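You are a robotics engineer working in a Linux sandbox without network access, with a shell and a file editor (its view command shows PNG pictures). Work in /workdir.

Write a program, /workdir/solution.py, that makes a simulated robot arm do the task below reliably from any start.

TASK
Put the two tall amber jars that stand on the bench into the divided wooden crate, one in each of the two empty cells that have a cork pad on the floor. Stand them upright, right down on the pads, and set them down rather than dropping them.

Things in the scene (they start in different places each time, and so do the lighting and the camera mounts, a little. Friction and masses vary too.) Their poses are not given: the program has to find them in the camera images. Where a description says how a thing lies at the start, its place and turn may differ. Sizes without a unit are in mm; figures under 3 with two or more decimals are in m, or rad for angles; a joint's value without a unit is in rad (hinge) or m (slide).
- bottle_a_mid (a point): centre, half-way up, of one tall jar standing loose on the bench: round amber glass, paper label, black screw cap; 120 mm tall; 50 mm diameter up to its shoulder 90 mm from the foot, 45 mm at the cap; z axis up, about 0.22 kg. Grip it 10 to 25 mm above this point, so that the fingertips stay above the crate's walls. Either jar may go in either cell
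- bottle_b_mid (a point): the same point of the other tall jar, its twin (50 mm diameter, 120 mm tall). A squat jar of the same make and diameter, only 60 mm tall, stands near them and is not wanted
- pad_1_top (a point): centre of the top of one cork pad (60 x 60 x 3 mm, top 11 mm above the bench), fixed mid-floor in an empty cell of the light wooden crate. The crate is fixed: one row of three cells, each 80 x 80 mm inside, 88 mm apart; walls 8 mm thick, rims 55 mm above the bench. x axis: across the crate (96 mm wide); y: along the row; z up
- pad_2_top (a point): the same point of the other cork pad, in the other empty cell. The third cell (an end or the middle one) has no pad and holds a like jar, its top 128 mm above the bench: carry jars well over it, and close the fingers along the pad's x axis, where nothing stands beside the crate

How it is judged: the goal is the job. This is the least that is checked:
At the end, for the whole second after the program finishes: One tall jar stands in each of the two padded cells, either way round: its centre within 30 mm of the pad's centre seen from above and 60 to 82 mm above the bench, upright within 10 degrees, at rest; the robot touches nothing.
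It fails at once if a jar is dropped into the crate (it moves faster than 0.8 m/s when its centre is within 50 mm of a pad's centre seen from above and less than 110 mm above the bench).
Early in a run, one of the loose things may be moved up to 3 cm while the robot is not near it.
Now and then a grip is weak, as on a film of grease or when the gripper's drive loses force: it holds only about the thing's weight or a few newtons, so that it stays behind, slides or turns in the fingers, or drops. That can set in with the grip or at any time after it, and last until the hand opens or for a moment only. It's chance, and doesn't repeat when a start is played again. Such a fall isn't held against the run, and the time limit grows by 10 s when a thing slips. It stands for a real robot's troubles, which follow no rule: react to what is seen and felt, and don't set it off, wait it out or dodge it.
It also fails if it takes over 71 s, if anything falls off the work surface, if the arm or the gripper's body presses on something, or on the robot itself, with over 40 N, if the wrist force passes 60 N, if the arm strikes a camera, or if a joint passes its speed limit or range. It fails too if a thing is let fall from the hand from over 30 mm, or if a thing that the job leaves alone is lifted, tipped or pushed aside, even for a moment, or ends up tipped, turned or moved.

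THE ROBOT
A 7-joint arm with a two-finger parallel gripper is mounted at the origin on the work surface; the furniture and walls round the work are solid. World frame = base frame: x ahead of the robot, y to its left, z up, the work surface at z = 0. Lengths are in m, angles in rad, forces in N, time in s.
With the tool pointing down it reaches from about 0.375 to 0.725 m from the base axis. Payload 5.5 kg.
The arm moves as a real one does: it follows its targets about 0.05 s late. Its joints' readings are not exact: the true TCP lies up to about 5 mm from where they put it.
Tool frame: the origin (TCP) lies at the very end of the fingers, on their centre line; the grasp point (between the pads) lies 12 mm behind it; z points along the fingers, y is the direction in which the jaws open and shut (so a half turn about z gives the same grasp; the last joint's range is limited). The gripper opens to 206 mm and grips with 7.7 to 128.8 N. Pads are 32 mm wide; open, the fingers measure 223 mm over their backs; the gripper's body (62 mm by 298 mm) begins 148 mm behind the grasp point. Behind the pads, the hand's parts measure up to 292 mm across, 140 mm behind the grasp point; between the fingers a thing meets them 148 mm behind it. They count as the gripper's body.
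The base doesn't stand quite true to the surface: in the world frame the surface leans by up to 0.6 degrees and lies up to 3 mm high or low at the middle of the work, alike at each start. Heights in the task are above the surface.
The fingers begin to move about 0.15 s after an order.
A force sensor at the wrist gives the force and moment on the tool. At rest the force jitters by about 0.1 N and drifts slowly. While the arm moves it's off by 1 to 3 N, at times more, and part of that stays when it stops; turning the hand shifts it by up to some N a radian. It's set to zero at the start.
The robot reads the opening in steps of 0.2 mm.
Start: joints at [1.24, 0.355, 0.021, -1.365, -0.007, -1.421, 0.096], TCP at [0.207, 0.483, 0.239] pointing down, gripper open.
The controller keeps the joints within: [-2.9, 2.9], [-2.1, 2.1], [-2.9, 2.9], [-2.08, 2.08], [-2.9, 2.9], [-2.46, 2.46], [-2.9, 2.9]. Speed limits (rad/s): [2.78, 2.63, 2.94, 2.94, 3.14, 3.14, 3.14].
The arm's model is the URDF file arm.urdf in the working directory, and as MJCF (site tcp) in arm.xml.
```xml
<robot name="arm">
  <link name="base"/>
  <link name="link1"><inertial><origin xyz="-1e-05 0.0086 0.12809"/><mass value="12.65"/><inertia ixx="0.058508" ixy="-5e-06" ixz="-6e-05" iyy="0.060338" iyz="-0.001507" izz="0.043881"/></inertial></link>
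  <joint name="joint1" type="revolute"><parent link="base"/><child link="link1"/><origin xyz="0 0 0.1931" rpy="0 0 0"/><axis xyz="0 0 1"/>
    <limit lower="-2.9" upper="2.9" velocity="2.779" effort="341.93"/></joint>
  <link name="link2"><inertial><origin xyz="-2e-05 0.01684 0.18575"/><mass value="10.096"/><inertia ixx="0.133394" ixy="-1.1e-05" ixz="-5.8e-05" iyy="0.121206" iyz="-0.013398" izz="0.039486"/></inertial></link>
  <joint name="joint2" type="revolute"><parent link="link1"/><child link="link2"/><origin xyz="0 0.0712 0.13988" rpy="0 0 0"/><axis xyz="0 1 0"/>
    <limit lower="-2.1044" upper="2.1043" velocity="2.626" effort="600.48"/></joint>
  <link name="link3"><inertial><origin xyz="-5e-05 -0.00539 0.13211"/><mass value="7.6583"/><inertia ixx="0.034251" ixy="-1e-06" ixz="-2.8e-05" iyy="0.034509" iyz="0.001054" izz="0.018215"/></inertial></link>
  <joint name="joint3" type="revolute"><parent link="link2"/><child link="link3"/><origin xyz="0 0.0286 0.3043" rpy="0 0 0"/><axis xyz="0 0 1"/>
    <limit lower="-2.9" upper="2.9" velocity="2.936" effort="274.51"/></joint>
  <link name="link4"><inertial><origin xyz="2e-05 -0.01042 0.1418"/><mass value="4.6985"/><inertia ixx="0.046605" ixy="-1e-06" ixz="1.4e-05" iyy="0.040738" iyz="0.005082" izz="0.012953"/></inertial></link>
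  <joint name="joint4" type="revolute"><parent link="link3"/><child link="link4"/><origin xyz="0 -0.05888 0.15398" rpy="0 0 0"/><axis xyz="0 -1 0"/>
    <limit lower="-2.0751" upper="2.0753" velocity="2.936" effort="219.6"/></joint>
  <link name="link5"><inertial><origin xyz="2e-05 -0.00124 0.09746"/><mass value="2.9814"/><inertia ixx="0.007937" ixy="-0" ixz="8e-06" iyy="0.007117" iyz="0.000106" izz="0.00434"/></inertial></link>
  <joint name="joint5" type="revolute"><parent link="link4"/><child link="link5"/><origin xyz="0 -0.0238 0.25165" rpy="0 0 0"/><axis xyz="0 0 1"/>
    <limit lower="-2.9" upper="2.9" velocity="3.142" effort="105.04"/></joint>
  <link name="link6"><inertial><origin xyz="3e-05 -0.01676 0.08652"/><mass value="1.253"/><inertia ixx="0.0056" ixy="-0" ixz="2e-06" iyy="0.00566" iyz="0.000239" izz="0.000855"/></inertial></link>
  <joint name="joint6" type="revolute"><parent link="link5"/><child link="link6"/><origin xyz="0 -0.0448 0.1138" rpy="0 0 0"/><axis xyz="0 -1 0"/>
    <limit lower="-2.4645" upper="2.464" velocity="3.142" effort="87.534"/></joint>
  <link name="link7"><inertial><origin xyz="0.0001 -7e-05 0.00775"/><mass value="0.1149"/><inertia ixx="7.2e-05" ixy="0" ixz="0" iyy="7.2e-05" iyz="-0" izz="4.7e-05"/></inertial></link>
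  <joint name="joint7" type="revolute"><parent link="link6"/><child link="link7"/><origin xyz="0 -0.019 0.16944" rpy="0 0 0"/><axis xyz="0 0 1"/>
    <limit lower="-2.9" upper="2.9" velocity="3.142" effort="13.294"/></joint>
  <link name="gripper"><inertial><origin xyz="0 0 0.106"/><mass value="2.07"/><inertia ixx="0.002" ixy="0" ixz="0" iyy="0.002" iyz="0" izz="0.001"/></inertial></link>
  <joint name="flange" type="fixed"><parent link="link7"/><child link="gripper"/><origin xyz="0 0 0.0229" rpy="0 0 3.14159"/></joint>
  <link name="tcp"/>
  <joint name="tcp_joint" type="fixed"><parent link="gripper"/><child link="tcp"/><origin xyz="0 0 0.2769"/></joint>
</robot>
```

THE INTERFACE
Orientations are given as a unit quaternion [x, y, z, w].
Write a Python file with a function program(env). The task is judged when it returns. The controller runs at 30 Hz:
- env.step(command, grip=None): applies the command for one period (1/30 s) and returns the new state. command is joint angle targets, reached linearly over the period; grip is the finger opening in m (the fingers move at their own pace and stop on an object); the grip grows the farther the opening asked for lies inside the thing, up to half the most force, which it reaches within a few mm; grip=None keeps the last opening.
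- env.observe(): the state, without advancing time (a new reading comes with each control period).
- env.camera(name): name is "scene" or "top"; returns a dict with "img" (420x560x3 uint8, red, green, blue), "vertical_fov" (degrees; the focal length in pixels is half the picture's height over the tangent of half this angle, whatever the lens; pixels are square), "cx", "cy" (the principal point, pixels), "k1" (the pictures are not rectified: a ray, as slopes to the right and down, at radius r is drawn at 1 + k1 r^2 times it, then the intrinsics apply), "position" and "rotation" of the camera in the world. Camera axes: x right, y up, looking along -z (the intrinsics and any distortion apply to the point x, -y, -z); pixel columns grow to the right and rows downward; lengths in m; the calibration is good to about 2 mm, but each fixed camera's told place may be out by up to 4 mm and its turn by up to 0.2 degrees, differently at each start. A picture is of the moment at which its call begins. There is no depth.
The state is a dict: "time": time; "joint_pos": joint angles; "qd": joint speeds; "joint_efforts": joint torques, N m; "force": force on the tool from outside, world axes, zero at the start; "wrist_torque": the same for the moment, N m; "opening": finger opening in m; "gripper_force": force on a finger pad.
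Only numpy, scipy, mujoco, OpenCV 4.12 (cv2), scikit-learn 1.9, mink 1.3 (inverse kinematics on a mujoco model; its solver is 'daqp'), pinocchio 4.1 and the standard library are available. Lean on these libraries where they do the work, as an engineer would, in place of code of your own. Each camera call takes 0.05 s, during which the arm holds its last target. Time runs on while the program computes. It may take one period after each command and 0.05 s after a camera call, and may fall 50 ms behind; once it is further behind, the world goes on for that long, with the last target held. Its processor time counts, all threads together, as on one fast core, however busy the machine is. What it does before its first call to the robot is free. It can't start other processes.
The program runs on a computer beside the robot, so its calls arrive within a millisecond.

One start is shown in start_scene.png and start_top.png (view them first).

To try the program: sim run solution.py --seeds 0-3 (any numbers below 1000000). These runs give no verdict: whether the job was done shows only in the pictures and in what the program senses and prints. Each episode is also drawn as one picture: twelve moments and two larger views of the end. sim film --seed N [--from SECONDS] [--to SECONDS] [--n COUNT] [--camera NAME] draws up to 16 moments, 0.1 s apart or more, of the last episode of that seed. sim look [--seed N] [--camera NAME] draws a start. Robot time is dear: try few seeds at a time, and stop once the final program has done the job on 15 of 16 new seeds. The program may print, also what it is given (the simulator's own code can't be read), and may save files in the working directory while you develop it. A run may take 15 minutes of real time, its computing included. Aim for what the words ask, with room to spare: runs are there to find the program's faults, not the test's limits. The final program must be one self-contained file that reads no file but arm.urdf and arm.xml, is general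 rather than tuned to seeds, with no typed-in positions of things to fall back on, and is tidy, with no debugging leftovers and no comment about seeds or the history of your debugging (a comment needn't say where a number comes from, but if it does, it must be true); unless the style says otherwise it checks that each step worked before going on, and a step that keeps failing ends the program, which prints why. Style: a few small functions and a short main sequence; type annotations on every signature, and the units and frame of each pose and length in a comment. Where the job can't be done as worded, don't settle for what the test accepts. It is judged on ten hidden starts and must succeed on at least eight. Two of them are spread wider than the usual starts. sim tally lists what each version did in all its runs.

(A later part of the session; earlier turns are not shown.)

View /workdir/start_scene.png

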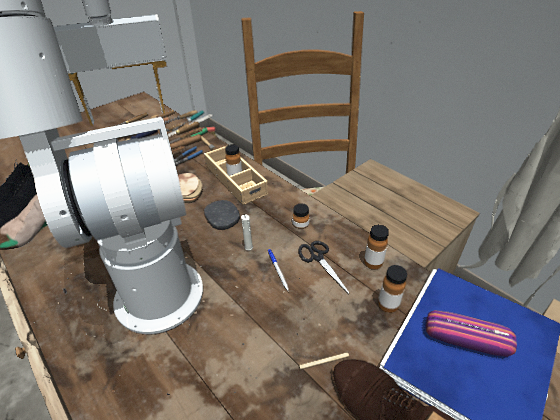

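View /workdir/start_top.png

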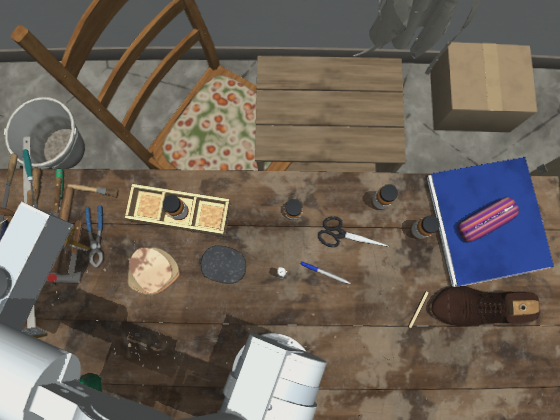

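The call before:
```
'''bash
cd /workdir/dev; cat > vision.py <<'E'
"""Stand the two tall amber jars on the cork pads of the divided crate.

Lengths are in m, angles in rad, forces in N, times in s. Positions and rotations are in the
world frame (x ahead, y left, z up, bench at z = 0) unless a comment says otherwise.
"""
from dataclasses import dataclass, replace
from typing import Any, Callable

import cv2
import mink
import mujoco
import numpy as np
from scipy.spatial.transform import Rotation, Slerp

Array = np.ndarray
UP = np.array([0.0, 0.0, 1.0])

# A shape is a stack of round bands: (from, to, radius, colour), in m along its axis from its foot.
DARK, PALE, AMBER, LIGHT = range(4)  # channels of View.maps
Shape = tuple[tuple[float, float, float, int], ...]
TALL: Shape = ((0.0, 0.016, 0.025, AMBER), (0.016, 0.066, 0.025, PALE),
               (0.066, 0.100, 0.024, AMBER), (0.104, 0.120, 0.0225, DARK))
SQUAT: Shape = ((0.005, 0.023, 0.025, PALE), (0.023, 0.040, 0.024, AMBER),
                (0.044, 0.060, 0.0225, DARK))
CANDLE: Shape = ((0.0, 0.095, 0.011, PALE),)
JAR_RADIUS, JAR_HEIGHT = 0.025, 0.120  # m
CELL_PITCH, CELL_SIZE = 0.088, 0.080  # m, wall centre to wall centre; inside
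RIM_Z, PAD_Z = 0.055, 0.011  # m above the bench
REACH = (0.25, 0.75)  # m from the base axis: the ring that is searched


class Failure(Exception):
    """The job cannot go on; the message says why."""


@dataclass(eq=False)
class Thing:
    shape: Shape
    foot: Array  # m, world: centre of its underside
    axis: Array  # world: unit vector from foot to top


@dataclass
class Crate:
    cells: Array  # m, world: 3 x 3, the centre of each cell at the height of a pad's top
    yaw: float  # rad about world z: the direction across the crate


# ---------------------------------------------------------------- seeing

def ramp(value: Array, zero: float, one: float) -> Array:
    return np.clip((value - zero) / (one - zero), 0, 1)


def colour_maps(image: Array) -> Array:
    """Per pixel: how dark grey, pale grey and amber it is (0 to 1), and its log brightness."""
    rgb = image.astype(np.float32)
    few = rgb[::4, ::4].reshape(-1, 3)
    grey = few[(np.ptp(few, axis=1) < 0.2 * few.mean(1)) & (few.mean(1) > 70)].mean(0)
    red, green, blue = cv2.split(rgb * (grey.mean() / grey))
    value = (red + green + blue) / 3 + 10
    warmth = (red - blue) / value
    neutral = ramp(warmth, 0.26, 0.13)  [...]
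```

```text
crate 4418 [0.454 0.209 0.055] 0.218 0.93
0 times [0.07 1.24 0.7 ] scene crate [-4.  3.  0.] 0.84
    squat [ 0.515  -0.3046  0.    ] 0.74 alt 0.00 top 0.75 scene 0.84 [-3.3  1. ] 
    tall [ 0.4595 -0.1929  0.    ] 0.58 alt 0.33 top 0.59 scene 0.82 [-2.4  3.1] 
    tall [ 0.4597 -0.0685  0.    ] 0.57 alt 0.00 top 0.56 scene 0.85 [-2.   3.5] 
    tall [0.4534 0.2099 0.011 ] 0.47 alt 0.31 top 0.54 scene 0.53 [-2.1  1.8] [-0.6  0.9 -0. ]
    candle [ 0.3279 -0.0221  0.    ] 0.69 alt 0.00 top 0.86 scene 0.76 [-4.8  0.3] 
    candle [0.2453 0.5554 0.    ] 0.57 alt 0.00 top 0.74 scene 0.40 [-0.3 -0.4] 
    candle [0.5741 0.4213 0.    ] 0.52 alt 0.00 top 0.52 scene 0.57 [-2.7  2.4] 
    candle [0.6557 0.3663 0.    ] 0.51 alt 0.00 top 0.53 scene 0.59 [ 3.5 -3. ] 
    candle [0.3443 0.5957 0.    ] 0.50 alt 0.00 top 0.52 scene 0.54 [2.3 2.7] 
    candle [0.5742 0.48   0.    ] 0.48 alt 0.00 top 0.51 scene 0.52 [-2.5  0.3] 
    candle [0.6681 0.0705 0.    ] 0.47 alt 0.00 top 0.50 scene 0.53 [ 3.6 -7.7] 
    candle [0.2057 0.6556 0.    ] 0.47 alt 0.00 top 0.53 scene 0.46 [-8.9  3.4] 
    candle [0.205  0.7195 0.    ] 0.47 alt 0.00 top 0.53 scene 0.40 [-0.   0.5] 
    candle [0.1501 0.7153 0.    ] 0.46 alt 0.00 top 0.53 scene 0.42 [-0.7 -0.7] 
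    candle [0.365 0.645 0.   ] 0.46 alt 0.00 top 0.40 scene 0.56 [2.9 3.8] 
    candle [0.2653 0.6307 0.    ] 0.46 alt 0.00 top 0.52 scene 0.43 [-5.7 -4.8] 
    candle [0.5744 0.0949 0.    ] 0.45 alt 0.00 top 0.48 scene 0.58 [ -5.  -14.7] 
    candle [0.1674 0.6725 0.    ] 0.45 alt 0.00 top 0.52 scene 0.40 [-2.4  2.5] 
    candle [0.6142 0.1037 0.    ] 0.45 alt 0.00 top 0.47 scene 0.53 [-5.6  4.7] 
    candle [0.709 0.155 0.   ] 0.45 alt 0.00 top 0.51 scene 0.42 [4.  3.7] 
    candle [0.3883 0.578  0.    ] 0.44 alt 0.00 top 0.60 scene 0.49 [ 7. -2.] 
    candle [0.6483 0.2373 0.    ] 0.44 alt 0.00 top 0.50 scene 0.40 [ 1.6 -2.3] 
    candle [0.6921 0.2312 0.    ] 0.42 alt 0.00 top 0.44 scene 0.43 [-0.1 -3.1] 
    candle [0.7105 0.1946 0.    ] 0.41 alt 0.00 top 0.44 scene 0.40 [-0.5  0.4] 
    candle [0.3018 0.4753 0.    ] 0.40 alt 0.00 top 0.44 scene 0.55 [-3.4 -1.3] 
    candle [0.305 0.64  0.   ] 0.40 alt 0.00 top 0.40 scene 0.41 [1.8 7.7] 
    candle [0.25 0.67 0.  ] 0.40 alt 0.00 top 0.40 scene 0.42 [0.9 4.2] 
    candle [0.29 0.68 0.  ] 0.40 alt 0.00 top 0.40 scene 0.40 [0. 0.] 
    candle [0.6455 0.2015 0.    ] 0.40 alt 0.00 top 0.45 scene 0.42 [ 2.9 -0.5] 
    candle [0.6307 0.07   0.    ] 0.39 alt 0.00 top 0.46 scene 0.49 [14.1 10. ] 
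    candle [0.6114 0.4275 0.    ] 0.39 alt 0.00 top 0.56 scene 0.54 [11.4 -4.8] 
    candle [0.3076 0.5723 0.    ] 0.39 alt 0.00 top 0.53 scene 0.45 [ 4.3 20.5] 
    candle [0.5727 0.3873 0.    ] 0.38 alt 0.00 top 0.58 scene 0.41 [  7.8 -22.6] 
    candle [0.561  0.2527 0.    ] 0.38 alt 0.00 top 0.41 scene 0.59 [10.2  8.4] 
    candle [0.6108 0.2178 0.    ] 0.37 alt 0.00 top 0.53 scene 0.43 [-0.3  9.3] 
    candle [0.5737 0.1813 0.    ] 0.37 alt 0.00 top 0.61 scene 0.27 [4.5 6.9] 
    candle [0.6288 0.2887 0.    ] 0.36 alt 0.00 top 0.55 scene 0.41 [ -9.8 -13.8] 
    candle [ 0.5789 -0.4838  0.    ] 0.36 alt 0.00 top 0.53 scene 0.37 [-4.5  2.3] 
    candle [0.3554 0.5053 0.    ] 0.35 alt 0.00 top 0.25 scene 0.53 [13.4 -0.5] 
    candle [0.5667 0.1324 0.    ] 0.35 alt 0.00 top 0.42 scene 0.56 [ 6.9 -9.8] 
    candle [ 0.4051 -0.5802  0.    ] 0.34 alt 0.00 top 0.32 scene 0.41 [-4.9 -4.7] 
    candle [0.331 0.551 0.   ] 0.33 alt 0.00 top 0.37 scene 0.45 [-2.8 -9. ] 
    candle [0.2288 0.6121 0.    ] 0.33 alt 0.00 top 0.37 scene 0.45 [-2.3 14.8] 
    candle [ 0.59 -0.44  0.  ] 0.31 alt 0.00 top 0.40 scene 0.27 [ 0.6 -4. ] 
    candle [ 0.427  -0.6149  0.    ] 0.31 alt 0.00 top 0.34 scene 0.39 [ -4.2 -11.7] 
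    candle [ 0.3788 -0.5457  0.    ] 0.30 alt 0.00 top 0.30 scene 0.42 [-1.   2.4] 
crate 5354 [0.442 0.28  0.055] -0.105 0.89
1 times [0.04 1.11 0.81] scene crate [ 6. -3.  0.] 0.7
    tall [0.5027 0.0179 0.    ] 0.58 alt 0.39 top 0.56 scene 0.83 [ 3.9 -1.9] 
    tall [ 0.4301 -0.2513  0.    ] 0.55 alt 0.33 top 0.56 scene 0.90 [ 4.9 -1.7] 
    tall [0.434  0.1936 0.011 ] 0.43 alt 0.33 top 0.56 scene 0.51 [ 3.1 -5.5] [ 1.2  1.1 -0. ]
    squat [ 0.5035 -0.1946  0.    ] 0.39 alt 0.00 top 0.67 scene 0.35 [-12.6 -16.4] 
    candle [0.3256 0.014  0.    ] 0.68 alt 0.00 top 0.92 scene 0.78 [ 2.2 -4.2] 
    candle [0.6562 0.3646 0.    ] 0.53 alt 0.00 top 0.53 scene 0.59 [0.3 1.5] 
    candle [0.5664 0.3882 0.    ] 0.52 alt 0.00 top 0.63 scene 0.58 [ 4.9 -9.5] 
    candle [0.2392 0.5598 0.    ] 0.50 alt 0.00 top 0.62 scene 0.49 [8.  7.9] 
    candle [0.5682 0.4547 0.    ] 0.49 alt 0.00 top 0.52 scene 0.52 [ 3.1 -0.6] 
    candle [0.3474 0.6    0.    ] 0.49 alt 0.00 top 0.53 scene 0.56 [-0.8 13.1] 
    candle [0.2548 0.705  0.    ] 0.48 alt 0.00 top 0.53 scene 0.50 [-4.7  6.2] 
    candle [0.36  0.645 0.   ] 0.47 alt 0.00 top 0.40 scene 0.56 [1.8 4.3] 
    candle [0.6111 0.4354 0.    ] 0.47 alt 0.00 top 0.57 scene 0.47 [ 12.8 -11.4] 
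    candle [0.2322 0.6491 0.    ] 0.47 alt 0.00 top 0.55 scene 0.40 [-2.2  0.9] 
    candle [0.15   0.7005 0.    ] 0.46 alt 0.00 top 0.53 scene 0.40 [ 0.  -0.5] 
    candle [0.2802 0.6287 0.    ] 0.46 alt 0.00 top 0.53 scene 0.40 [-0.1  1.3] 
    candle [0.1848 0.6698 0.    ] 0.46 alt 0.00 top 0.53 scene 0.40 [0.2 0.2] 
    candle [0.2972 0.4775 0.    ] 0.45 alt 0.00 top 0.45 scene 0.56 [-3.7 -6.1] 
    candle [0.5655 0.1271 0.    ] 0.45 alt 0.00 top 0.43 scene 0.66 [ 6.3 10.4] 
    candle [0.2097 0.7028 0.    ] 0.44 alt 0.00 top 0.53 scene 0.48 [14.1 17.7] 
    candle [0.6622 0.0749 0.    ] 0.43 alt 0.00 top 0.45 scene 0.54 [0.1 6.5] 
    candle [0.7195 0.2034 0.    ] 0.42 alt 0.00 top 0.44 scene 0.43 [1.9 2.7] 
    candle [ 0.5737 -0.476   0.    ] 0.42 alt 0.00 top 0.53 scene 0.37 [0.4 0.6] 
    candle [0.6432 0.2395 0.    ] 0.41 alt 0.00 top 0.47 scene 0.43 [1.2 0.8] 
    candle [0.275 0.67  0.   ] 0.40 alt 0.00 top 0.40 scene 0.40 [0. 0.] 
    candle [0.32 0.64 0.  ] 0.40 alt 0.00 top 0.40 scene 0.40 [0. 0.] 
    candle [0.315 0.68  0.   ] 0.40 alt 0.00 top 0.40 scene 0.47 [10.8  9.4] 
    candle [0.6844 0.2236 0.    ] 0.40 alt 0.00 top 0.41 scene 0.40 [0.3 1. ] 
    candle [0.6782 0.1818 0.    ] 0.40 alt 0.00 top 0.44 scene 0.42 [5.4 7.2] 
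    candle [0.6284 0.1056 0.    ] 0.39 alt 0.00 top 0.40 scene 0.56 [ 10.5 -10.1] 
    candle [0.5554 0.2544 0.    ] 0.35 alt 0.00 top 0.40 scene 0.57 [15.7  6.7] 
    candle [0.5663 0.4947 0.    ] 0.35 alt 0.00 top 0.53 scene 0.51 [ 4.8 -1. ] 
    candle [0.567  0.1801 0.    ] 0.35 alt 0.00 top 0.58 scene 0.26 [3.1 4.9] 
    candle [0.3697 0.5052 0.    ] 0.35 alt 0.00 top 0.33 scene 0.51 [-2.7 -2.4] 
    candle [0.1501 0.6498 0.    ] 0.34 alt 0.00 top 0.30 scene 0.40 [-0.1  0.2] 
    candle [0.3099 0.5977 0.    ] 0.33 alt 0.00 top 0.32 scene 0.42 [-3.2  5.3] 
    candle [0.3085 0.5241 0.    ] 0.33 alt 0.00 top 0.47 scene 0.49 [ 5.1 -0.9] 
    candle [0.6242 0.2894 0.    ] 0.33 alt 0.00 top 0.48 scene 0.42 [ 14.1 -18.8] 
    candle [0.5499 0.081  0.    ] 0.32 alt 0.00 top 0.33 scene 0.47 [-13.3 -11. ] 
    candle [0.6773 0.3082 0.    ] 0.32 alt 0.00 top 0.43 scene 0.28 [2.7 6.8] 
    candle [0.6063 0.2303 0.    ] 0.32 alt 0.00 top 0.31 scene 0.40 [-1.8  4.8] 
    candle [0.6256 0.0715 0.    ] 0.31 alt 0.00 top 0.39 scene 0.47 [-6.1  3. ] 
    candle [0.713  0.1284 0.    ] 0.30 alt 0.00 top 0.54 scene 0.40 [16.5 16.2] 
crate 6193 [0.479 0.213 0.055] -0.148 0.84
2 times [0.03 1.27 0.86] scene crate [-6.  2.  0.] 0.73
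    squat [ 0.4954 -0.217   0.    ] 0.55 alt 0.00 top 0.65 scene 0.83 [-7.3  5.1] 
    tall [ 0.4937 -0.0828  0.    ] 0.54 alt 0.32 top 0.56 scene 0.88 [-5.3  5.5] 
    tall [ 0.4477 -0.3029  0.    ] 0.51 alt 0.34 top 0.59 scene 0.82 [-4.9  6.2] 
    tall [0.4795 0.2132 0.011 ] 0.42 alt 0.00 top 0.55 scene 0.49 [-6.7  2.2] [ 0.5  0.2 -0. ]
    candle [0.3398 0.0446 0.    ] 0.62 alt 0.00 top 0.86 scene 0.78 [-8.1  0.3] 
    candle [0.6475 0.3715 0.    ] 0.57 alt 0.00 top 0.55 scene 0.64 [ 1.2 -0.4] 
    candle [0.6038 0.4199 0.    ] 0.55 alt 0.00 top 0.56 scene 0.62 [11.2  0.5] 
    candle [0.2434 0.5564 0.    ] 0.52 alt 0.00 top 0.71 scene 0.40 [ 1.6 -1.4] 
    candle [0.5719 0.438  0.    ] 0.51 alt 0.00 top 0.55 scene 0.59 [-4.7 -0.9] 
    candle [0.298  0.4763 0.    ] 0.47 alt 0.00 top 0.43 scene 0.56 [-2.8 -2.8] 
    candle [0.6642 0.0718 0.    ] 0.46 alt 0.00 top 0.44 scene 0.54 [-8.1 10. ] 
    candle [0.3513 0.6186 0.    ] 0.46 alt 0.00 top 0.38 scene 0.55 [-2.  -4.7] 
    candle [0.5734 0.389  0.    ] 0.45 alt 0.00 top 0.65 scene 0.36 [14.1 -7.8] 
    candle [0.1678 0.7294 0.    ] 0.45 alt 0.00 top 0.51 scene 0.41 [2.2 0.6] 
    candle [0.5738 0.4802 0.    ] 0.45 alt 0.00 top 0.52 scene 0.52 [-6.7 -0.3] 
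    candle [0.3652 0.6548 0.    ] 0.44 alt 0.00 top 0.39 scene 0.55 [-0.6 -1.7] 
    candle [0.5677 0.1291 0.    ] 0.44 alt 0.00 top 0.37 scene 0.64 [-2.5  9.5] 
    candle [0.6209 0.1001 0.    ] 0.44 alt 0.00 top 0.42 scene 0.54 [-9.5 13.6] 
    candle [ 0.5791 -0.4746  0.    ] 0.43 alt 0.00 top 0.53 scene 0.59 [16.9  3.6] 
    candle [0.1457 0.6803 0.    ] 0.42 alt 0.00 top 0.46 scene 0.40 [ 4.3 -0.3] 
    candle [0.7093 0.154  0.    ] 0.42 alt 0.00 top 0.48 scene 0.40 [5.7 8.3] 
    candle [0.5728 0.0935 0.    ] 0.41 alt 0.00 top 0.43 scene 0.62 [ -6.2 -15.3] 
    candle [0.3352 0.5771 0.    ] 0.41 alt 0.00 top 0.34 scene 0.61 [1.4 7.2] 
    candle [0.2259 0.6744 0.    ] 0.41 alt 0.00 top 0.42 scene 0.40 [-0.9  0.6] 
    candle [0.613  0.2155 0.    ] 0.41 alt 0.00 top 0.48 scene 0.44 [5.2 8.5] 
    candle [0.2632 0.6948 0.    ] 0.40 alt 0.00 top 0.42 scene 0.41 [1.9 0.3] 
    candle [0.6893 0.217  0.    ] 0.40 alt 0.00 top 0.43 scene 0.40 [ 0.7 -2. ] 
    candle [0.2686 0.6347 0.    ] 0.40 alt 0.00 top 0.41 scene 0.42 [-2.6  4.7] 
    candle [0.3065 0.6186 0.    ] 0.39 alt 0.00 top 0.41 scene 0.41 [0.1 7. ] 
    candle [0.3249 0.665  0.    ] 0.39 alt 0.00 top 0.37 scene 0.40 [ 0.1 -0. ] 
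    candle [0.1862 0.6926 0.    ] 0.37 alt 0.00 top 0.39 scene 0.40 [3.8 2.4] 
    candle [0.3905 0.5827 0.    ] 0.35 alt 0.00 top 0.48 scene 0.45 [ 1.5 -7.6] 
    candle [0.6497 0.2629 0.    ] 0.35 alt 0.00 top 0.36 scene 0.42 [-6.8 -4.4] 
    candle [0.1797 0.6453 0.    ] 0.35 alt 0.00 top 0.22 scene 0.48 [-1.5 -6.9] 
    candle [0.3649 0.5051 0.    ] 0.34 alt 0.00 top 0.28 scene 0.44 [-2.8  0.8] 
    candle [0.2245 0.7148 0.    ] 0.34 alt 0.00 top 0.28 scene 0.44 [13.5 15. ] 
    candle [0.5602 0.2508 0.    ] 0.33 alt 0.00 top 0.37 scene 0.52 [ 15.4 -13.5] 
    candle [0.5753 0.1876 0.    ] 0.32 alt 0.00 top 0.55 scene 0.26 [ -8.1 -14.7] 
    candle [0.6222 0.0661 0.    ] 0.32 alt 0.00 top 0.31 scene 0.55 [ -0.6 -15.5] 
    candle [0.6742 0.3097 0.    ] 0.31 alt 0.00 top 0.43 scene 0.28 [5.8 5.3] 
    candle [ 0.388  -0.5391  0.    ] 0.31 alt 0.00 top 0.43 scene 0.41 [-6.9 -7.5] 
    candle [ 0.4231 -0.5979  0.    ] 0.30 alt 0.00 top 0.43 scene 0.39 [-9.2 -8.8] 
crate 4939 [0.453 0.175 0.055] 0.035 0.83
3 times [0.03 1.02 1.14] scene crate [-2.  0.  0.] 0.9
    squat [ 0.4983 -0.1774  0.    ] 0.61 alt 0.31 top 0.76 scene 0.90 [-1.3  4.4] 
    tall [ 0.4743 -0.0742  0.    ] 0.58 alt 0.31 top 0.57 scene 0.87 [-0.1  6.4] 
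    tall [ 0.4402 -0.317   0.    ] 0.55 alt 0.31 top 0.59 scene 0.81 [0.5 6.9] 
    tall [0.4496 0.2614 0.011 ] 0.53 alt 0.36 top 0.65 scene 0.55 [-2.   0.7] [-0.3 -1.5 -0. ]
    candle [0.3061 0.0343 0.    ] 0.78 alt 0.00 top 0.90 scene 0.72 [-1.5  3. ] 
    candle [0.5693 0.3808 0.    ] 0.57 alt 0.00 top 0.62 scene 0.53 [-0.9 -5.7] 
    candle [0.2411 0.5491 0.    ] 0.55 alt 0.00 top 0.73 scene 0.48 [ 2.2 10.1] 
    candle [0.6373 0.3723 0.    ] 0.52 alt 0.00 top 0.61 scene 0.55 [ 9. -8.] 
    candle [0.3394 0.5945 0.    ] 0.51 alt 0.00 top 0.53 scene 0.55 [5.5 8.5] 
    candle [0.5678 0.4701 0.    ] 0.51 alt 0.00 top 0.52 scene 0.59 [-1.1  3.2] 
    candle [0.5695 0.1183 0.    ] 0.49 alt 0.00 top 0.51 scene 0.59 [-1.  15.5] 
    candle [0.1801 0.7252 0.    ] 0.48 alt 0.00 top 0.53 scene 0.48 [1.2 0.7] 
    candle [0.6501 0.2462 0.    ] 0.48 alt 0.00 top 0.56 scene 0.42 [-3.4 -1.8] 
    candle [0.36 0.64 0.  ] 0.47 alt 0.00 top 0.40 scene 0.56 [-2. -3.] 
    candle [0.6097 0.4239 0.    ] 0.47 alt 0.00 top 0.57 scene 0.56 [ 9.6 -3.4] 
    candle [0.2307 0.6412 0.    ] 0.46 alt 0.00 top 0.52 scene 0.40 [-0.7 -1.2] 
    candle [0.1852 0.6607 0.    ] 0.46 alt 0.00 top 0.52 scene 0.40 [-0.2 -0.7] 
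    candle [0.2906 0.6156 0.    ] 0.45 alt 0.00 top 0.53 scene 0.40 [-0.6 -0.6] 
    candle [0.653  0.0676 0.    ] 0.45 alt 0.00 top 0.50 scene 0.53 [ 8.4 12.4] 
    candle [0.22 0.71 0.  ] 0.45 alt 0.00 top 0.40 scene 0.50 [ 2.5 -1.3] 
    candle [0.5674 0.0826 0.    ] 0.45 alt 0.00 top 0.46 scene 0.60 [-0.5 -6.9] 
    candle [0.265 0.695 0.   ] 0.44 alt 0.00 top 0.40 scene 0.49 [-3.2 -0. ] 
    candle [0.6139 0.098  0.    ] 0.43 alt 0.00 top 0.47 scene 0.50 [8.4 4.9] 
    candle [0.325 0.675 0.   ] 0.43 alt 0.00 top 0.40 scene 0.51 [-7.  12.5] 
    candle [0.6823 0.1742 0.    ] 0.42 alt 0.00 top 0.46 scene 0.43 [1.7 6.2] 
    candle [0.722  0.1961 0.    ] 0.42 alt 0.00 top 0.47 scene 0.40 [-2.  -1.1] 
    candle [ 0.5755 -0.4745  0.    ] 0.42 alt 0.00 top 0.53 scene 0.37 [-0.6 -3.5] 
    candle [0.6154 0.2106 0.    ] 0.41 alt 0.00 top 0.48 scene 0.45 [18.4  0.8] 
    candle [0.6914 0.2259 0.    ] 0.41 alt 0.00 top 0.46 scene 0.43 [-1.6 -1.9] 
    candle [0.5653 0.2405 0.    ] 0.41 alt 0.00 top 0.36 scene 0.56 [ 1.9 11.8] 
    candle [0.1448 0.6727 0.    ] 0.40 alt 0.00 top 0.53 scene 0.40 [5.2 7.3] 
    candle [0.27 0.65 0.  ] 0.40 alt 0.00 top 0.40 scene 0.40 [0. 0.] 
    candle [0.5705 0.173  0.    ] 0.40 alt 0.00 top 0.62 scene 0.27 [-3.8  3.3] 
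    candle [0.5698 0.4175 0.    ] 0.38 alt 0.00 top 0.51 scene 0.44 [ 12.5 -12.9] 
    candle [0.2425 0.6017 0.    ] 0.37 alt 0.00 top 0.56 scene 0.40 [ 9.6 10.9] 
    candle [0.6267 0.2827 0.    ] 0.37 alt 0.00 top 0.57 scene 0.41 [ -3.9 -14.5] 
    candle [0.3104 0.4909 0.    ] 0.35 alt 0.00 top 0.33 scene 0.56 [-13.  -12.4] 
    candle [0.3705 0.4977 0.    ] 0.35 alt 0.00 top 0.34 scene 0.49 [-7.6  1.8] 
    candle [0.1504 0.6398 0.    ] 0.34 alt 0.00 top 0.31 scene 0.40 [-0.4  0.2] 
    candle [0.3726 0.5472 0.    ] 0.34 alt 0.00 top 0.37 scene 0.54 [ 2.4 -7.8] 
    candle [0.5781 0.2807 0.    ] 0.33 alt 0.00 top 0.35 scene 0.53 [-4.8 -9.7] 
    candle [0.666  0.3082 0.    ] 0.32 alt 0.00 top 0.44 scene 0.28 [4.  6.8] 
    candle [0.7078 0.1495 0.    ] 0.32 alt 0.00 top 0.53 scene 0.41 [10.8 11.4] 
    candle [ 0.5693 -0.4262  0.    ] 0.31 alt 0.00 top 0.51 scene 0.15 [-4.3  3.9] 
crate 5519 [0.428 0.269 0.055] -0.07 0.81
4 times [0.04 0.95 0.84] scene crate [-1.  1.  0.] 0.76
    squat [ 0.3723 -0.052   0.    ] 0.61 alt 0.00 top 0.62 scene 0.85 [1.8 2.1] 
    tall [ 0.4527 -0.2683  0.    ] 0.60 alt 0.00 top 0.54 scene 0.84 [2.8 2.8] 
    tall [ 0.5067 -0.1244  0.    ] 0.58 alt 0.33 top 0.58 scene 0.82 [2.7 2.6] 
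    tall [0.4238 0.1811 0.011 ] 0.50 alt 0.32 top 0.56 scene 0.51 [-0.6  0.1] [ 1.9 -0.1 -0. ]
    squat [0.3063 0.12   0.    ] 0.30 alt 0.35 top 0.32 scene 0.33 [-7.6 -1.2] 
< truncated lines 191-346 >
... top 0.22 scene 0.52 [5.3 4.5] 
    candle [0.6292 0.2899 0.    ] 0.31 alt 0.00 top 0.46 scene 0.40 [-12.9 -15.9] 
    candle [0.6674 0.3197 0.    ] 0.30 alt 0.00 top 0.40 scene 0.44 [14.9 21.3] 
    candle [0.572 0.49  0.   ] 0.30 alt 0.00 top 0.52 scene 0.33 [-8.9 14.7] 
    candle [ 0.5708 -0.4156  0.    ] 0.30 alt 0.00 top 0.49 scene 0.16 [-8.  -3.7] 
crate 5100 [0.491 0.161 0.055] 0.035 0.85
8 times [0.04 1.11 1.17] scene crate [3. 1. 0.] 0.83
    squat [ 0.4684 -0.3514  0.    ] 0.67 alt 0.00 top 0.73 scene 0.86 [6.2 3.2] 
    tall [ 0.4734 -0.1595  0.    ] 0.56 alt 0.00 top 0.57 scene 0.84 [5.8 4.6] 
    tall [ 0.518  -0.0331  0.    ] 0.55 alt 0.31 top 0.60 scene 0.84 [5.6 4.9] 
    tall [0.4906 0.1598 0.011 ] 0.51 alt 0.36 top 0.57 scene 0.50 [3.  1.3] [-0.4 -1.2 -0. ]
    squat [0.3085 0.1169 0.    ] 0.31 alt 0.00 top 0.34 scene 0.31 [-3.9 -0.3] 
    candle [ 0.3405 -0.0307  0.    ] 0.78 alt 0.00 top 0.87 scene 0.79 [2.6 1.4] 
    candle [0.24   0.5535 0.    ] 0.55 alt 0.00 top 0.71 scene 0.49 [0.3 9.9] 
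    candle [0.5681 0.3905 0.    ] 0.54 alt 0.00 top 0.63 scene 0.60 [ 2.7 -7.1] 
    candle [0.6452 0.2516 0.    ] 0.52 alt 0.00 top 0.65 scene 0.44 [-2.5  2.8] 
    candle [0.569 0.435 0.   ] 0.51 alt 0.00 top 0.51 scene 0.54 [ 2.6 -0.3] 
    candle [0.6183 0.0961 0.    ] 0.49 alt 0.00 top 0.51 scene 0.58 [ 2.6 11. ] 
    candle [0.5673 0.48   0.    ] 0.49 alt 0.00 top 0.55 scene 0.53 [ 4.  -4.5] 
    candle [0.647  0.3665 0.    ] 0.49 alt 0.00 top 0.53 scene 0.64 [6.1 3.6] 
    candle [0.611  0.4338 0.    ] 0.46 alt 0.00 top 0.57 scene 0.53 [ 11.9 -10.7] 
    candle [0.6875 0.2332 0.    ] 0.46 alt 0.00 top 0.54 scene 0.42 [ 1.  -0.3] 
    candle [0.7153 0.1971 0.    ] 0.46 alt 0.00 top 0.52 scene 0.40 [-0.3 -2.1] 
    candle [0.186  0.7081 0.    ] 0.45 alt 0.00 top 0.50 scene 0.51 [4.1 4.4] 
    candle [0.376  0.6018 0.    ] 0.45 alt 0.00 top 0.39 scene 0.56 [-3.9 -8.6] 
    candle [0.6034 0.2165 0.    ] 0.44 alt 0.00 top 0.51 scene 0.51 [ 3.2 16.4] 
    candle [0.1487 0.7062 0.    ] 0.44 alt 0.00 top 0.52 scene 0.46 [11.5 13.1] 
    candle [0.2692 0.6953 0.    ] 0.43 alt 0.00 top 0.44 scene 0.48 [-1.1  2.4] 
    candle [0.3581 0.6662 0.    ] 0.43 alt 0.00 top 0.42 scene 0.50 [-4.9 -4.2] 
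    candle [0.2427 0.6067 0.    ] 0.43 alt 0.00 top 0.52 scene 0.42 [3.3 4.3] 
    candle [0.2094 0.6539 0.    ] 0.43 alt 0.00 top 0.47 scene 0.40 [-4.4  1.1] 
    candle [0.6212 0.2877 0.    ] 0.42 alt 0.00 top 0.67 scene 0.42 [  8.4 -13. ] 
    candle [ 0.5738 -0.4729  0.    ] 0.42 alt 0.00 top 0.52 scene 0.36 [ 2.6 -0.2] 
    candle [0.3051 0.675  0.    ] 0.42 alt 0.00 top 0.39 scene 0.46 [3.9 0.9] 
    candle [0.2834 0.6222 0.    ] 0.41 alt 0.00 top 0.44 scene 0.40 [ 1.6 -2.2] 
    candle [0.3314 0.5999 0.    ] 0.41 alt 0.00 top 0.45 scene 0.40 [-1.4  0.1] 
    candle [0.5702 0.0921 0.    ] 0.41 alt 0.00 top 0.54 scene 0.47 [ 4.2 -6.3] 
    candle [0.6907 0.0589 0.    ] 0.41 alt 0.00 top 0.39 scene 0.60 [-14.4  15.2] 
    candle [0.3957 0.6468 0.    ] 0.41 alt 0.00 top 0.43 scene 0.54 [-0.1 -5.1] 
    candle [0.6608 0.2072 0.    ] 0.40 alt 0.00 top 0.42 scene 0.43 [1.8 0.4] 
    candle [0.2558 0.6563 0.    ] 0.39 alt 0.00 top 0.39 scene 0.40 [-0.8 -1.3] 
    candle [0.2954 0.4742 0.    ] 0.39 alt 0.00 top 0.45 scene 0.40 [-5.4  0.8] 
    candle [0.2269 0.7078 0.    ] 0.38 alt 0.00 top 0.38 scene 0.48 [ 7.5 -9.5] 
    candle [0.661  0.0851 0.    ] 0.38 alt 0.00 top 0.47 scene 0.59 [14.2 -9.1] 
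    candle [0.3714 0.5004 0.    ] 0.37 alt 0.00 top 0.35 scene 0.55 [-4.2  0.7] 
    candle [0.2582 0.1069 0.    ] 0.37 alt 0.00 top 0.38 scene 0.45 [ 4.  -3.1] 
    candle [ 0.3997 -0.5679  0.    ] 0.37 alt 0.00 top 0.43 scene 0.42 [-2.1  3.5] 
    candle [0.7122 0.126  0.    ] 0.35 alt 0.00 top 0.62 scene 0.14 [-4.1 -3.3] 
    candle [0.563  0.1274 0.    ] 0.34 alt 0.00 top 0.43 scene 0.42 [ 9.1 16.2] 
    candle [0.5517 0.254  0.    ] 0.34 alt 0.00 top 0.43 scene 0.37 [12.   3.7] 
    candle [0.3607 0.5596 0.    ] 0.34 alt 0.00 top 0.25 scene 0.49 [-1.6  8.7] 
    candle [0.6808 0.3026 0.    ] 0.33 alt 0.00 top 0.47 scene 0.28 [-0.8  7.4] 
    candle [0.6256 0.1554 0.    ] 0.33 alt 0.00 top 0.56 scene 0.22 [-15.1 -10.9] 
    candle [0.329 0.473 0.   ] 0.33 alt 0.00 top 0.48 scene 0.54 [-5.3  6.5] 
    candle [0.6234 0.0677 0.    ] 0.33 alt 0.00 top 0.55 scene 0.39 [-12.7   7.6] 
    candle [ 0.5679 -0.4223  0.    ] 0.32 alt 0.00 top 0.51 scene 0.20 [3.8 0.9] 
crate 5352 [0.492 0.2   0.055] 0.044 0.85
9 times [0.03 1.13 0.85] scene crate [-6.  5.  0.] 0.82
    squat [ 0.5243 -0.3145  0.    ] 0.60 alt 0.00 top 0.73 scene 0.83 [-6.3  3.4] 
    tall [ 0.4721 -0.2511  0.    ] 0.56 alt 0.31 top 0.60 scene 0.88 [-6.   5.4] 
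    tall [ 0.5056 -0.0245  0.    ] 0.52 alt 0.35 top 0.58 scene 0.84 [-5.2  6. ] 
    tall [0.4949 0.1118 0.011 ] 0.41 alt 0.33 top 0.53 scene 0.56 [-5.2  4.6] [-0.9 -0.2 -0. ]
    candle [ 0.2921 -0.0272  0.    ] 0.58 alt 0.00 top 0.91 scene 0.81 [-8.5  4.5] 
    candle [0.2468 0.5551 0.    ] 0.52 alt 0.00 top 0.71 scene 0.43 [-0.8  1. ] 
    candle [0.5759 0.424  0.    ] 0.51 alt 0.00 top 0.53 scene 0.57 [-5.3  3. ] 
    candle [0.6378 0.376  0.    ] 0.48 alt 0.00 top 0.63 scene 0.55 [15.2 -2.6] 
    candle [0.576 0.48  0.   ] 0.47 alt 0.00 top 0.51 scene 0.53 [-6.3  1.8] 
    candle [0.3656 0.6213 0.    ] 0.46 alt 0.00 top 0.38 scene 0.56 [-1.2 -1.7] 
    candle [0.646 0.235 0.   ] 0.44 alt 0.00 top 0.41 scene 0.50 [-2.4  2.1] 
    candle [0.6053 0.1251 0.    ] 0.43 alt 0.00 top 0.35 scene 0.54 [-1.7 -0.5] 
    candle [0.6521 0.0704 0.    ] 0.43 alt 0.00 top 0.40 scene 0.54 [ 4. 14.] 
    candle [0.1535 0.6769 0.    ] 0.42 alt 0.00 top 0.50 scene 0.40 [ 1.5 -1.9] 
    candle [0.6115 0.4285 0.    ] 0.42 alt 0.00 top 0.57 scene 0.58 [17.3 10.4] 
    candle [ 0.5786 -0.4647  0.    ] 0.41 alt 0.00 top 0.53 scene 0.44 [17.2  1.2] 
    candle [0.2368 0.6755 0.    ] 0.41 alt 0.00 top 0.44 scene 0.40 [-1.8 -0.5] 
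    candle [0.3057 0.4758 0.    ] 0.40 alt 0.00 top 0.45 scene 0.57 [0.8 0.7] 
    candle [0.2692 0.6923 0.    ] 0.40 alt 0.00 top 0.42 scene 0.42 [1.  2.8] 
    candle [0.3084 0.6219 0.    ] 0.40 alt 0.00 top 0.42 scene 0.41 [2.7 0.9] 
    candle [0.1939 0.6945 0.    ] 0.40 alt 0.00 top 0.40 scene 0.40 [1.1 0.5] 
    candle [0.1512 0.7344 0.    ] 0.39 alt 0.00 top 0.50 scene 0.40 [-1.2 -4.4] 
    candle [0.2808 0.657  0.    ] 0.39 alt 0.00 top 0.38 scene 0.40 [-0.8 -2. ] 
    candle [0.5752 0.0929 0.    ] 0.39 alt 0.00 top 0.37 scene 0.53 [-5.9 -7.9] 
    candle [0.3148 0.6796 0.    ] 0.39 alt 0.00 top 0.38 scene 0.44 [14.  15.3] 
    candle [0.3499 0.66   0.    ] 0.39 alt 0.00 top 0.38 scene 0.40 [0.1 0. ] 
    candle [0.6893 0.2283 0.    ] 0.38 alt 0.00 top 0.35 scene 0.42 [0.4 1.2] 
    candle [0.3449 0.5744 0.    ] 0.38 alt 0.00 top 0.30 scene 0.52 [2.8 5.9] 
    candle [0.4037 0.584  0.    ] 0.37 alt 0.00 top 0.45 scene 0.41 [ 0.6 -2. ] 
    candle [0.7094 0.1932 0.    ] 0.37 alt 0.00 top 0.37 scene 0.44 [-1.2 -4.8] 
    candle [0.5773 0.3923 0.    ] 0.37 alt 0.00 top 0.63 scene 0.46 [  8.7 -11.4] 
    candle [0.6488 0.2713 0.    ] 0.36 alt 0.00 top 0.30 scene 0.52 [ 2.4 -2.2] 
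    candle [0.5566 0.2495 0.    ] 0.33 alt 0.00 top 0.32 scene 0.39 [-0.3  5.4] 
    candle [0.2638 0.1113 0.    ] 0.32 alt 0.00 top 0.29 scene 0.43 [  5.4 -10.2] 
    candle [ 0.5736 -0.425   0.    ] 0.31 alt 0.00 top 0.50 scene 0.18 [-5.4  0.1] 
    candle [0.1899 0.6486 0.    ] 0.31 alt 0.00 top 0.22 scene 0.47 [ -7.9 -10.8] 
    candle [0.2359 0.6401 0.    ] 0.31 alt 0.00 top 0.26 scene 0.44 [-1.5  1.8] 
    candle [0.6651 0.3139 0.    ] 0.30 alt 0.00 top 0.40 scene 0.28 [4.9 6.1] 
crate 4912 [0.436 0.178 0.055] -0.096 0.78
10 times [0.03 1.01 0.94] scene crate [4. 5. 0.] 0.66
    squat [ 0.4652 -0.3039  0.    ] 0.70 alt 0.00 top 0.69 scene 0.87 [2.8 1.8] 
    tall [ 0.4905 -0.1877  0.    ] 0.58 alt 0.31 top 0.61 scene 0.85 [4.2 4.2] 
    tall [ 0.4763 -0.0846  0.    ] 0.54 alt 0.00 top 0.56 scene 0.81 [4.8 6.4] 
    tall [0.4375 0.18   0.011 ] 0.45 alt 0.00 top 0.44 scene 0.54 [3.2 2.9] [ 1.5  2.  -0. ]
    candle [0.2811 0.0074 0.    ] 0.73 alt 0.00 top 0.90 scene 0.74 [0.9 2.7] 
    candle [0.6497 0.3694 0.    ] 0.59 alt 0.00 top 0.55 scene 0.72 [1.8 2.6] 
    candle [0.5708 0.3898 0.    ] 0.54 alt 0.00 top 0.63 scene 0.66 [ 13.6 -15.7] 
    candle [0.57   0.4549 0.    ] 0.50 alt 0.00 top 0.52 scene 0.51 [ 3.3 -0.9] 
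    candle [0.3651 0.5874 0.    ] 0.48 alt 0.00 top 0.53 scene 0.55 [ 6.1 13.1] 
    candle [0.6104 0.4307 0.    ] 0.48 alt 0.00 top 0.56 scene 0.55 [13.7 -5.9] 
    candle [0.385 0.635 0.   ] 0.47 alt 0.00 top 0.40 scene 0.56 [-3.  -7.3] 
    candle [0.6639 0.0732 0.    ] 0.46 alt 0.00 top 0.46 scene 0.51 [1.2 0.6] 
    candle [0.5713 0.0944 0.    ] 0.46 alt 0.00 top 0.42 scene 0.61 [  1.2 -14.9] 
    candle [0.1999 0.7045 0.    ] 0.46 alt 0.00 top 0.53 scene 0.40 [0.1 0.5] 
    candle [0.2652 0.63   0.    ] 0.46 alt 0.00 top 0.52 scene 0.46 [-12.2  -4.3] 
    candle [0.2401 0.7064 0.    ] 0.46 alt 0.00 top 0.53 scene 0.40 [-0.1 -1.4] 
    candle [0.2101 0.6537 0.    ] 0.45 alt 0.00 top 0.52 scene 0.46 [-10.3  -9.2] 
    candle [0.1655 0.6741 0.    ] 0.45 alt 0.00 top 0.52 scene 0.42 [-0.8  1.1] 
    candle [0.3261 0.6024 0.    ] 0.43 alt 0.00 top 0.53 scene 0.43 [ -1.3 -10.8] 
    candle [0.6032 0.1255 0.    ] 0.42 alt 0.00 top 0.39 scene 0.54 [-7.3 -0.8] 
    candle [0.2429 0.5573 0.    ] 0.42 alt 0.00 top 0.48 scene 0.40 [ 2.1 -2.3] 
    candle [ 0.5739 -0.4688  0.    ] 0.41 alt 0.00 top 0.53 scene 0.37 [ 0.8 -3.1] 
    candle [0.6459 0.2383 0.    ] 0.41 alt 0.00 top 0.47 scene 0.41 [-1.  -3.3] 
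    candle [0.7218 0.2012 0.    ] 0.41 alt 0.00 top 0.43 scene 0.40 [-1.9 -1.3] 
    candle [0.7071 0.1556 0.    ] 0.40 alt 0.00 top 0.49 scene 0.41 [6.8 9.6] 
    candle [0.6868 0.2192 0.    ] 0.40 alt 0.00 top 0.43 scene 0.40 [-1.8  0.8] 
    candle [0.295 0.66  0.   ] 0.40 alt 0.00 top 0.40 scene 0.40 [-0. -0.] 
    candle [0.345 0.635 0.   ] 0.40 alt 0.00 top 0.40 scene 0.41 [0.5 1.2] 
    candle [0.3091 0.4931 0.    ] 0.39 alt 0.00 top 0.42 scene 0.52 [11.4 -9.7] 
    candle [0.6301 0.0721 0.    ] 0.38 alt 0.00 top 0.40 scene 0.51 [-18.7 -17.3] 
    candle [0.3787 0.5506 0.    ] 0.37 alt 0.00 top 0.36 scene 0.46 [-1.8 11.4] 
    candle [0.57  0.179 0.   ] 0.37 alt 0.00 top 0.57 scene 0.25 [ 3.1 -0.2] 
    candle [0.2253 0.6126 0.    ] 0.36 alt 0.00 top 0.36 scene 0.50 [1.1 5.3] 
    candle [0.2612 0.1055 0.    ] 0.35 alt 0.00 top 0.32 scene 0.42 [ 9.9 -4.1] 
    candle [0.2772 0.587  0.    ] 0.34 alt 0.00 top 0.34 scene 0.41 [6.5 4.7] 
    candle [0.6117 0.23   0.    ] 0.34 alt 0.00 top 0.32 scene 0.42 [-6.5  7.5] 
    candle [0.6813 0.1796 0.    ] 0.34 alt 0.00 top 0.44 scene 0.42 [-3.   8.4] 
    candle [0.6266 0.2893 0.    ] 0.33 alt 0.00 top 0.53 scene 0.44 [  5.1 -16.5] 
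    candle [0.5579 0.2526 0.    ] 0.33 alt 0.00 top 0.38 scene 0.52 [13.1  9.7] 
    candle [0.662  0.3173 0.    ] 0.32 alt 0.00 top 0.43 scene 0.28 [3.  7.7] 
    candle [0.5842 0.2929 0.    ] 0.32 alt 0.00 top 0.22 scene 0.55 [-1.8 -9.5] 
    candle [0.5672 0.4947 0.    ] 0.31 alt 0.00 top 0.41 scene 0.51 [6.5 0. ] 
crate 5345 [0.486 0.252 0.055] 0.017 0.91
11 times [0.02 1.06 1.01] scene crate [ 0. -3.  0.] 0.8
    squat [ 0.4565 -0.2225  0.    ] 0.68 alt 0.00 top 0.71 scene 0.87 [-0.1  0.2] 
    tall [0.4991 0.0242 0.    ] 0.67 alt 0.34 top 0.56 scene 0.80 [0.5 1.5] 
    tall [ 0.4259 -0.3926  0.    ] 0.65 alt 0.31 top 0.61 scene 0.82 [1.5 1.8] 
    tall [0.485 0.339 0.011] 0.52 alt 0.38 top 0.56 scene 0.55 [-3.2 -3.2] [ 0.5 -0.9 -0. ]
    candle [ 0.2652 -0.0232  0.    ] 0.79 alt 0.00 top 0.90 scene 0.83 [-1.1 -0.2] 
    candle [0.2366 0.5525 0.    ] 0.55 alt 0.00 top 0.71 scene 0.52 [-6.7  1.2] 
    candle [0.6416 0.3625 0.    ] 0.51 alt 0.00 top 0.53 scene 0.56 [14.  -2.7] 
    candle [0.3663 0.6084 0.    ] 0.47 alt 0.00 top 0.38 scene 0.57 [-3.2 -7.2] 
    candle [0.5996 0.4246 0.    ] 0.47 alt 0.00 top 0.57 scene 0.46 [11.9 -7. ] 
    candle [0.6227 0.1015 0.    ] 0.46 alt 0.00 top 0.42 scene 0.55 [ 5.7 -3.8] 
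    candle [0.1696 0.7023 0.    ] 0.45 alt 0.00 top 0.51 scene 0.52 [-0.2  4.1] 
    candle [0.6384 0.2477 0.    ] 0.44 alt 0.00 top 0.50 scene 0.47 [-6.6  4.1] 
    candle [0.295 0.665 0.   ] 0.44 alt 0.00 top 0.38 scene 0.50 [0.3 0.7] 
    candle [0.35   0.6499 0.    ] 0.43 alt 0.00 top 0.38 scene 0.49 [ 0.5 -0.4] 
    candle [0.2523 0.6941 0.    ] 0.43 alt 0.00 top 0.42 scene 0.49 [-4.   0.4] 
    candle [0.7122 0.196  0.    ] 0.43 alt 0.00 top 0.46 scene 0.40 [-2.2 -1. ] 
    candle [0.654  0.0683 0.    ] 0.42 alt 0.00 top 0.46 scene 0.51 [10.2  7.2] 
    candle [0.5613 0.4136 0.    ] 0.42 alt 0.00 top 0.52 scene 0.48 [-15.8  -7.8] 
    candle [0.6789 0.2278 0.    ] 0.42 alt 0.00 top 0.43 scene 0.43 [-0.3  1.5] 
    candle [0.2579 0.636  0.    ] 0.41 alt 0.00 top 0.44 scene 0.40 [ 2.1 -1. ] 
    candle [0.1899 0.665  0.    ] 0.41 alt 0.00 top 0.42 scene 0.40 [0.1 0. ] 
    candle [ 0.5683 -0.4688  0.    ] 0.41 alt 0.00 top 0.53 scene 0.37 [ 1.7 -3.4] 
    candle [0.5639 0.495  0.    ] 0.41 alt 0.00 top 0.52 scene 0.52 [-3.6 13. ] 
    candle [0.604  0.2129 0.    ] 0.40 alt 0.00 top 0.49 scene 0.42 [12.1  9.5] 
    candle [0.3207 0.609  0.    ] 0.40 alt 0.00 top 0.42 scene 0.40 [-0.7  1. ] 
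    candle [0.2953 0.4724 0.    ] 0.40 alt 0.00 top 0.45 scene 0.57 [14.1 -1.6] 
    candle [0.6708 0.1762 0.    ] 0.39 alt 0.00 top 0.47 scene 0.40 [ 3.2 10.2] 
    candle [0.564  0.4549 0.    ] 0.39 alt 0.00 top 0.51 scene 0.29 [0.4 0.3] 
    candle [0.5558 0.1405 0.    ] 0.37 alt 0.00 top 0.34 scene 0.54 [16.7 -3.5] 
    candle [0.7366 0.1342 0.    ] 0.36 alt 0.00 top 0.36 scene 0.40 [2.8 6.5] 
    candle [0.5376 0.3613 0.    ] 0.36 alt 0.00 top 0.40 scene 0.40 [ 0.6 16.5] 
    candle [0.5628 0.0913 0.    ] 0.36 alt 0.00 top 0.47 scene 0.34 [ 14.9 -17.3] 
    candle [0.3899 0.6399 0.    ] 0.35 alt 0.00 top 0.39 scene 0.53 [-0.1  3.3] 
    candle [0.242 0.596 0.   ] 0.35 alt 0.00 top 0.43 scene 0.42 [8.5 0.4] 
    candle [0.3353 0.5724 0.    ] 0.35 alt 0.00 top 0.31 scene 0.53 [14.9 -1.1] 
    candle [0.6787 0.2974 0.    ] 0.35 alt 0.00 top 0.46 scene 0.28 [6.3 2.6] 
    candle [0.6162 0.2832 0.    ] 0.34 alt 0.00 top 0.49 scene 0.41 [ -7.1 -10.4] 
    candle [0.5464 0.2486 0.    ] 0.33 alt 0.00 top 0.38 scene 0.37 [6.7 5.4] 
    candle [0.2059 0.7058 0.    ] 0.33 alt 0.00 top 0.41 scene 0.50 [ 10.2 -11.9] 
    candle [0.3077 0.5178 0.    ] 0.33 alt 0.00 top 0.32 scene 0.54 [21.   3.8] 
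    candle [0.15   0.6501 0.    ] 0.32 alt 0.00 top 0.24 scene 0.40 [-0.  -0.1] 
    candle [0.2104 0.6295 0.    ] 0.32 alt 0.00 top 0.25 scene 0.40 [-0.4  0.5] 
    candle [0.3641 0.5005 0.    ] 0.32 alt 0.00 top 0.26 scene 0.47 [-6.6 -2. ] 
    candle [ 0.5641 -0.4296  0.    ] 0.31 alt 0.00 top 0.49 scene 0.19 [-1.7  0.9] 
    candle [0.6114 0.0649 0.    ] 0.31 alt 0.00 top 0.35 scene 0.43 [-11.1  -0.1] 
    candle [0.6344 0.1749 0.    ] 0.30 alt 0.00 top 0.46 scene 0.26 [-2.4 -4. ]
```

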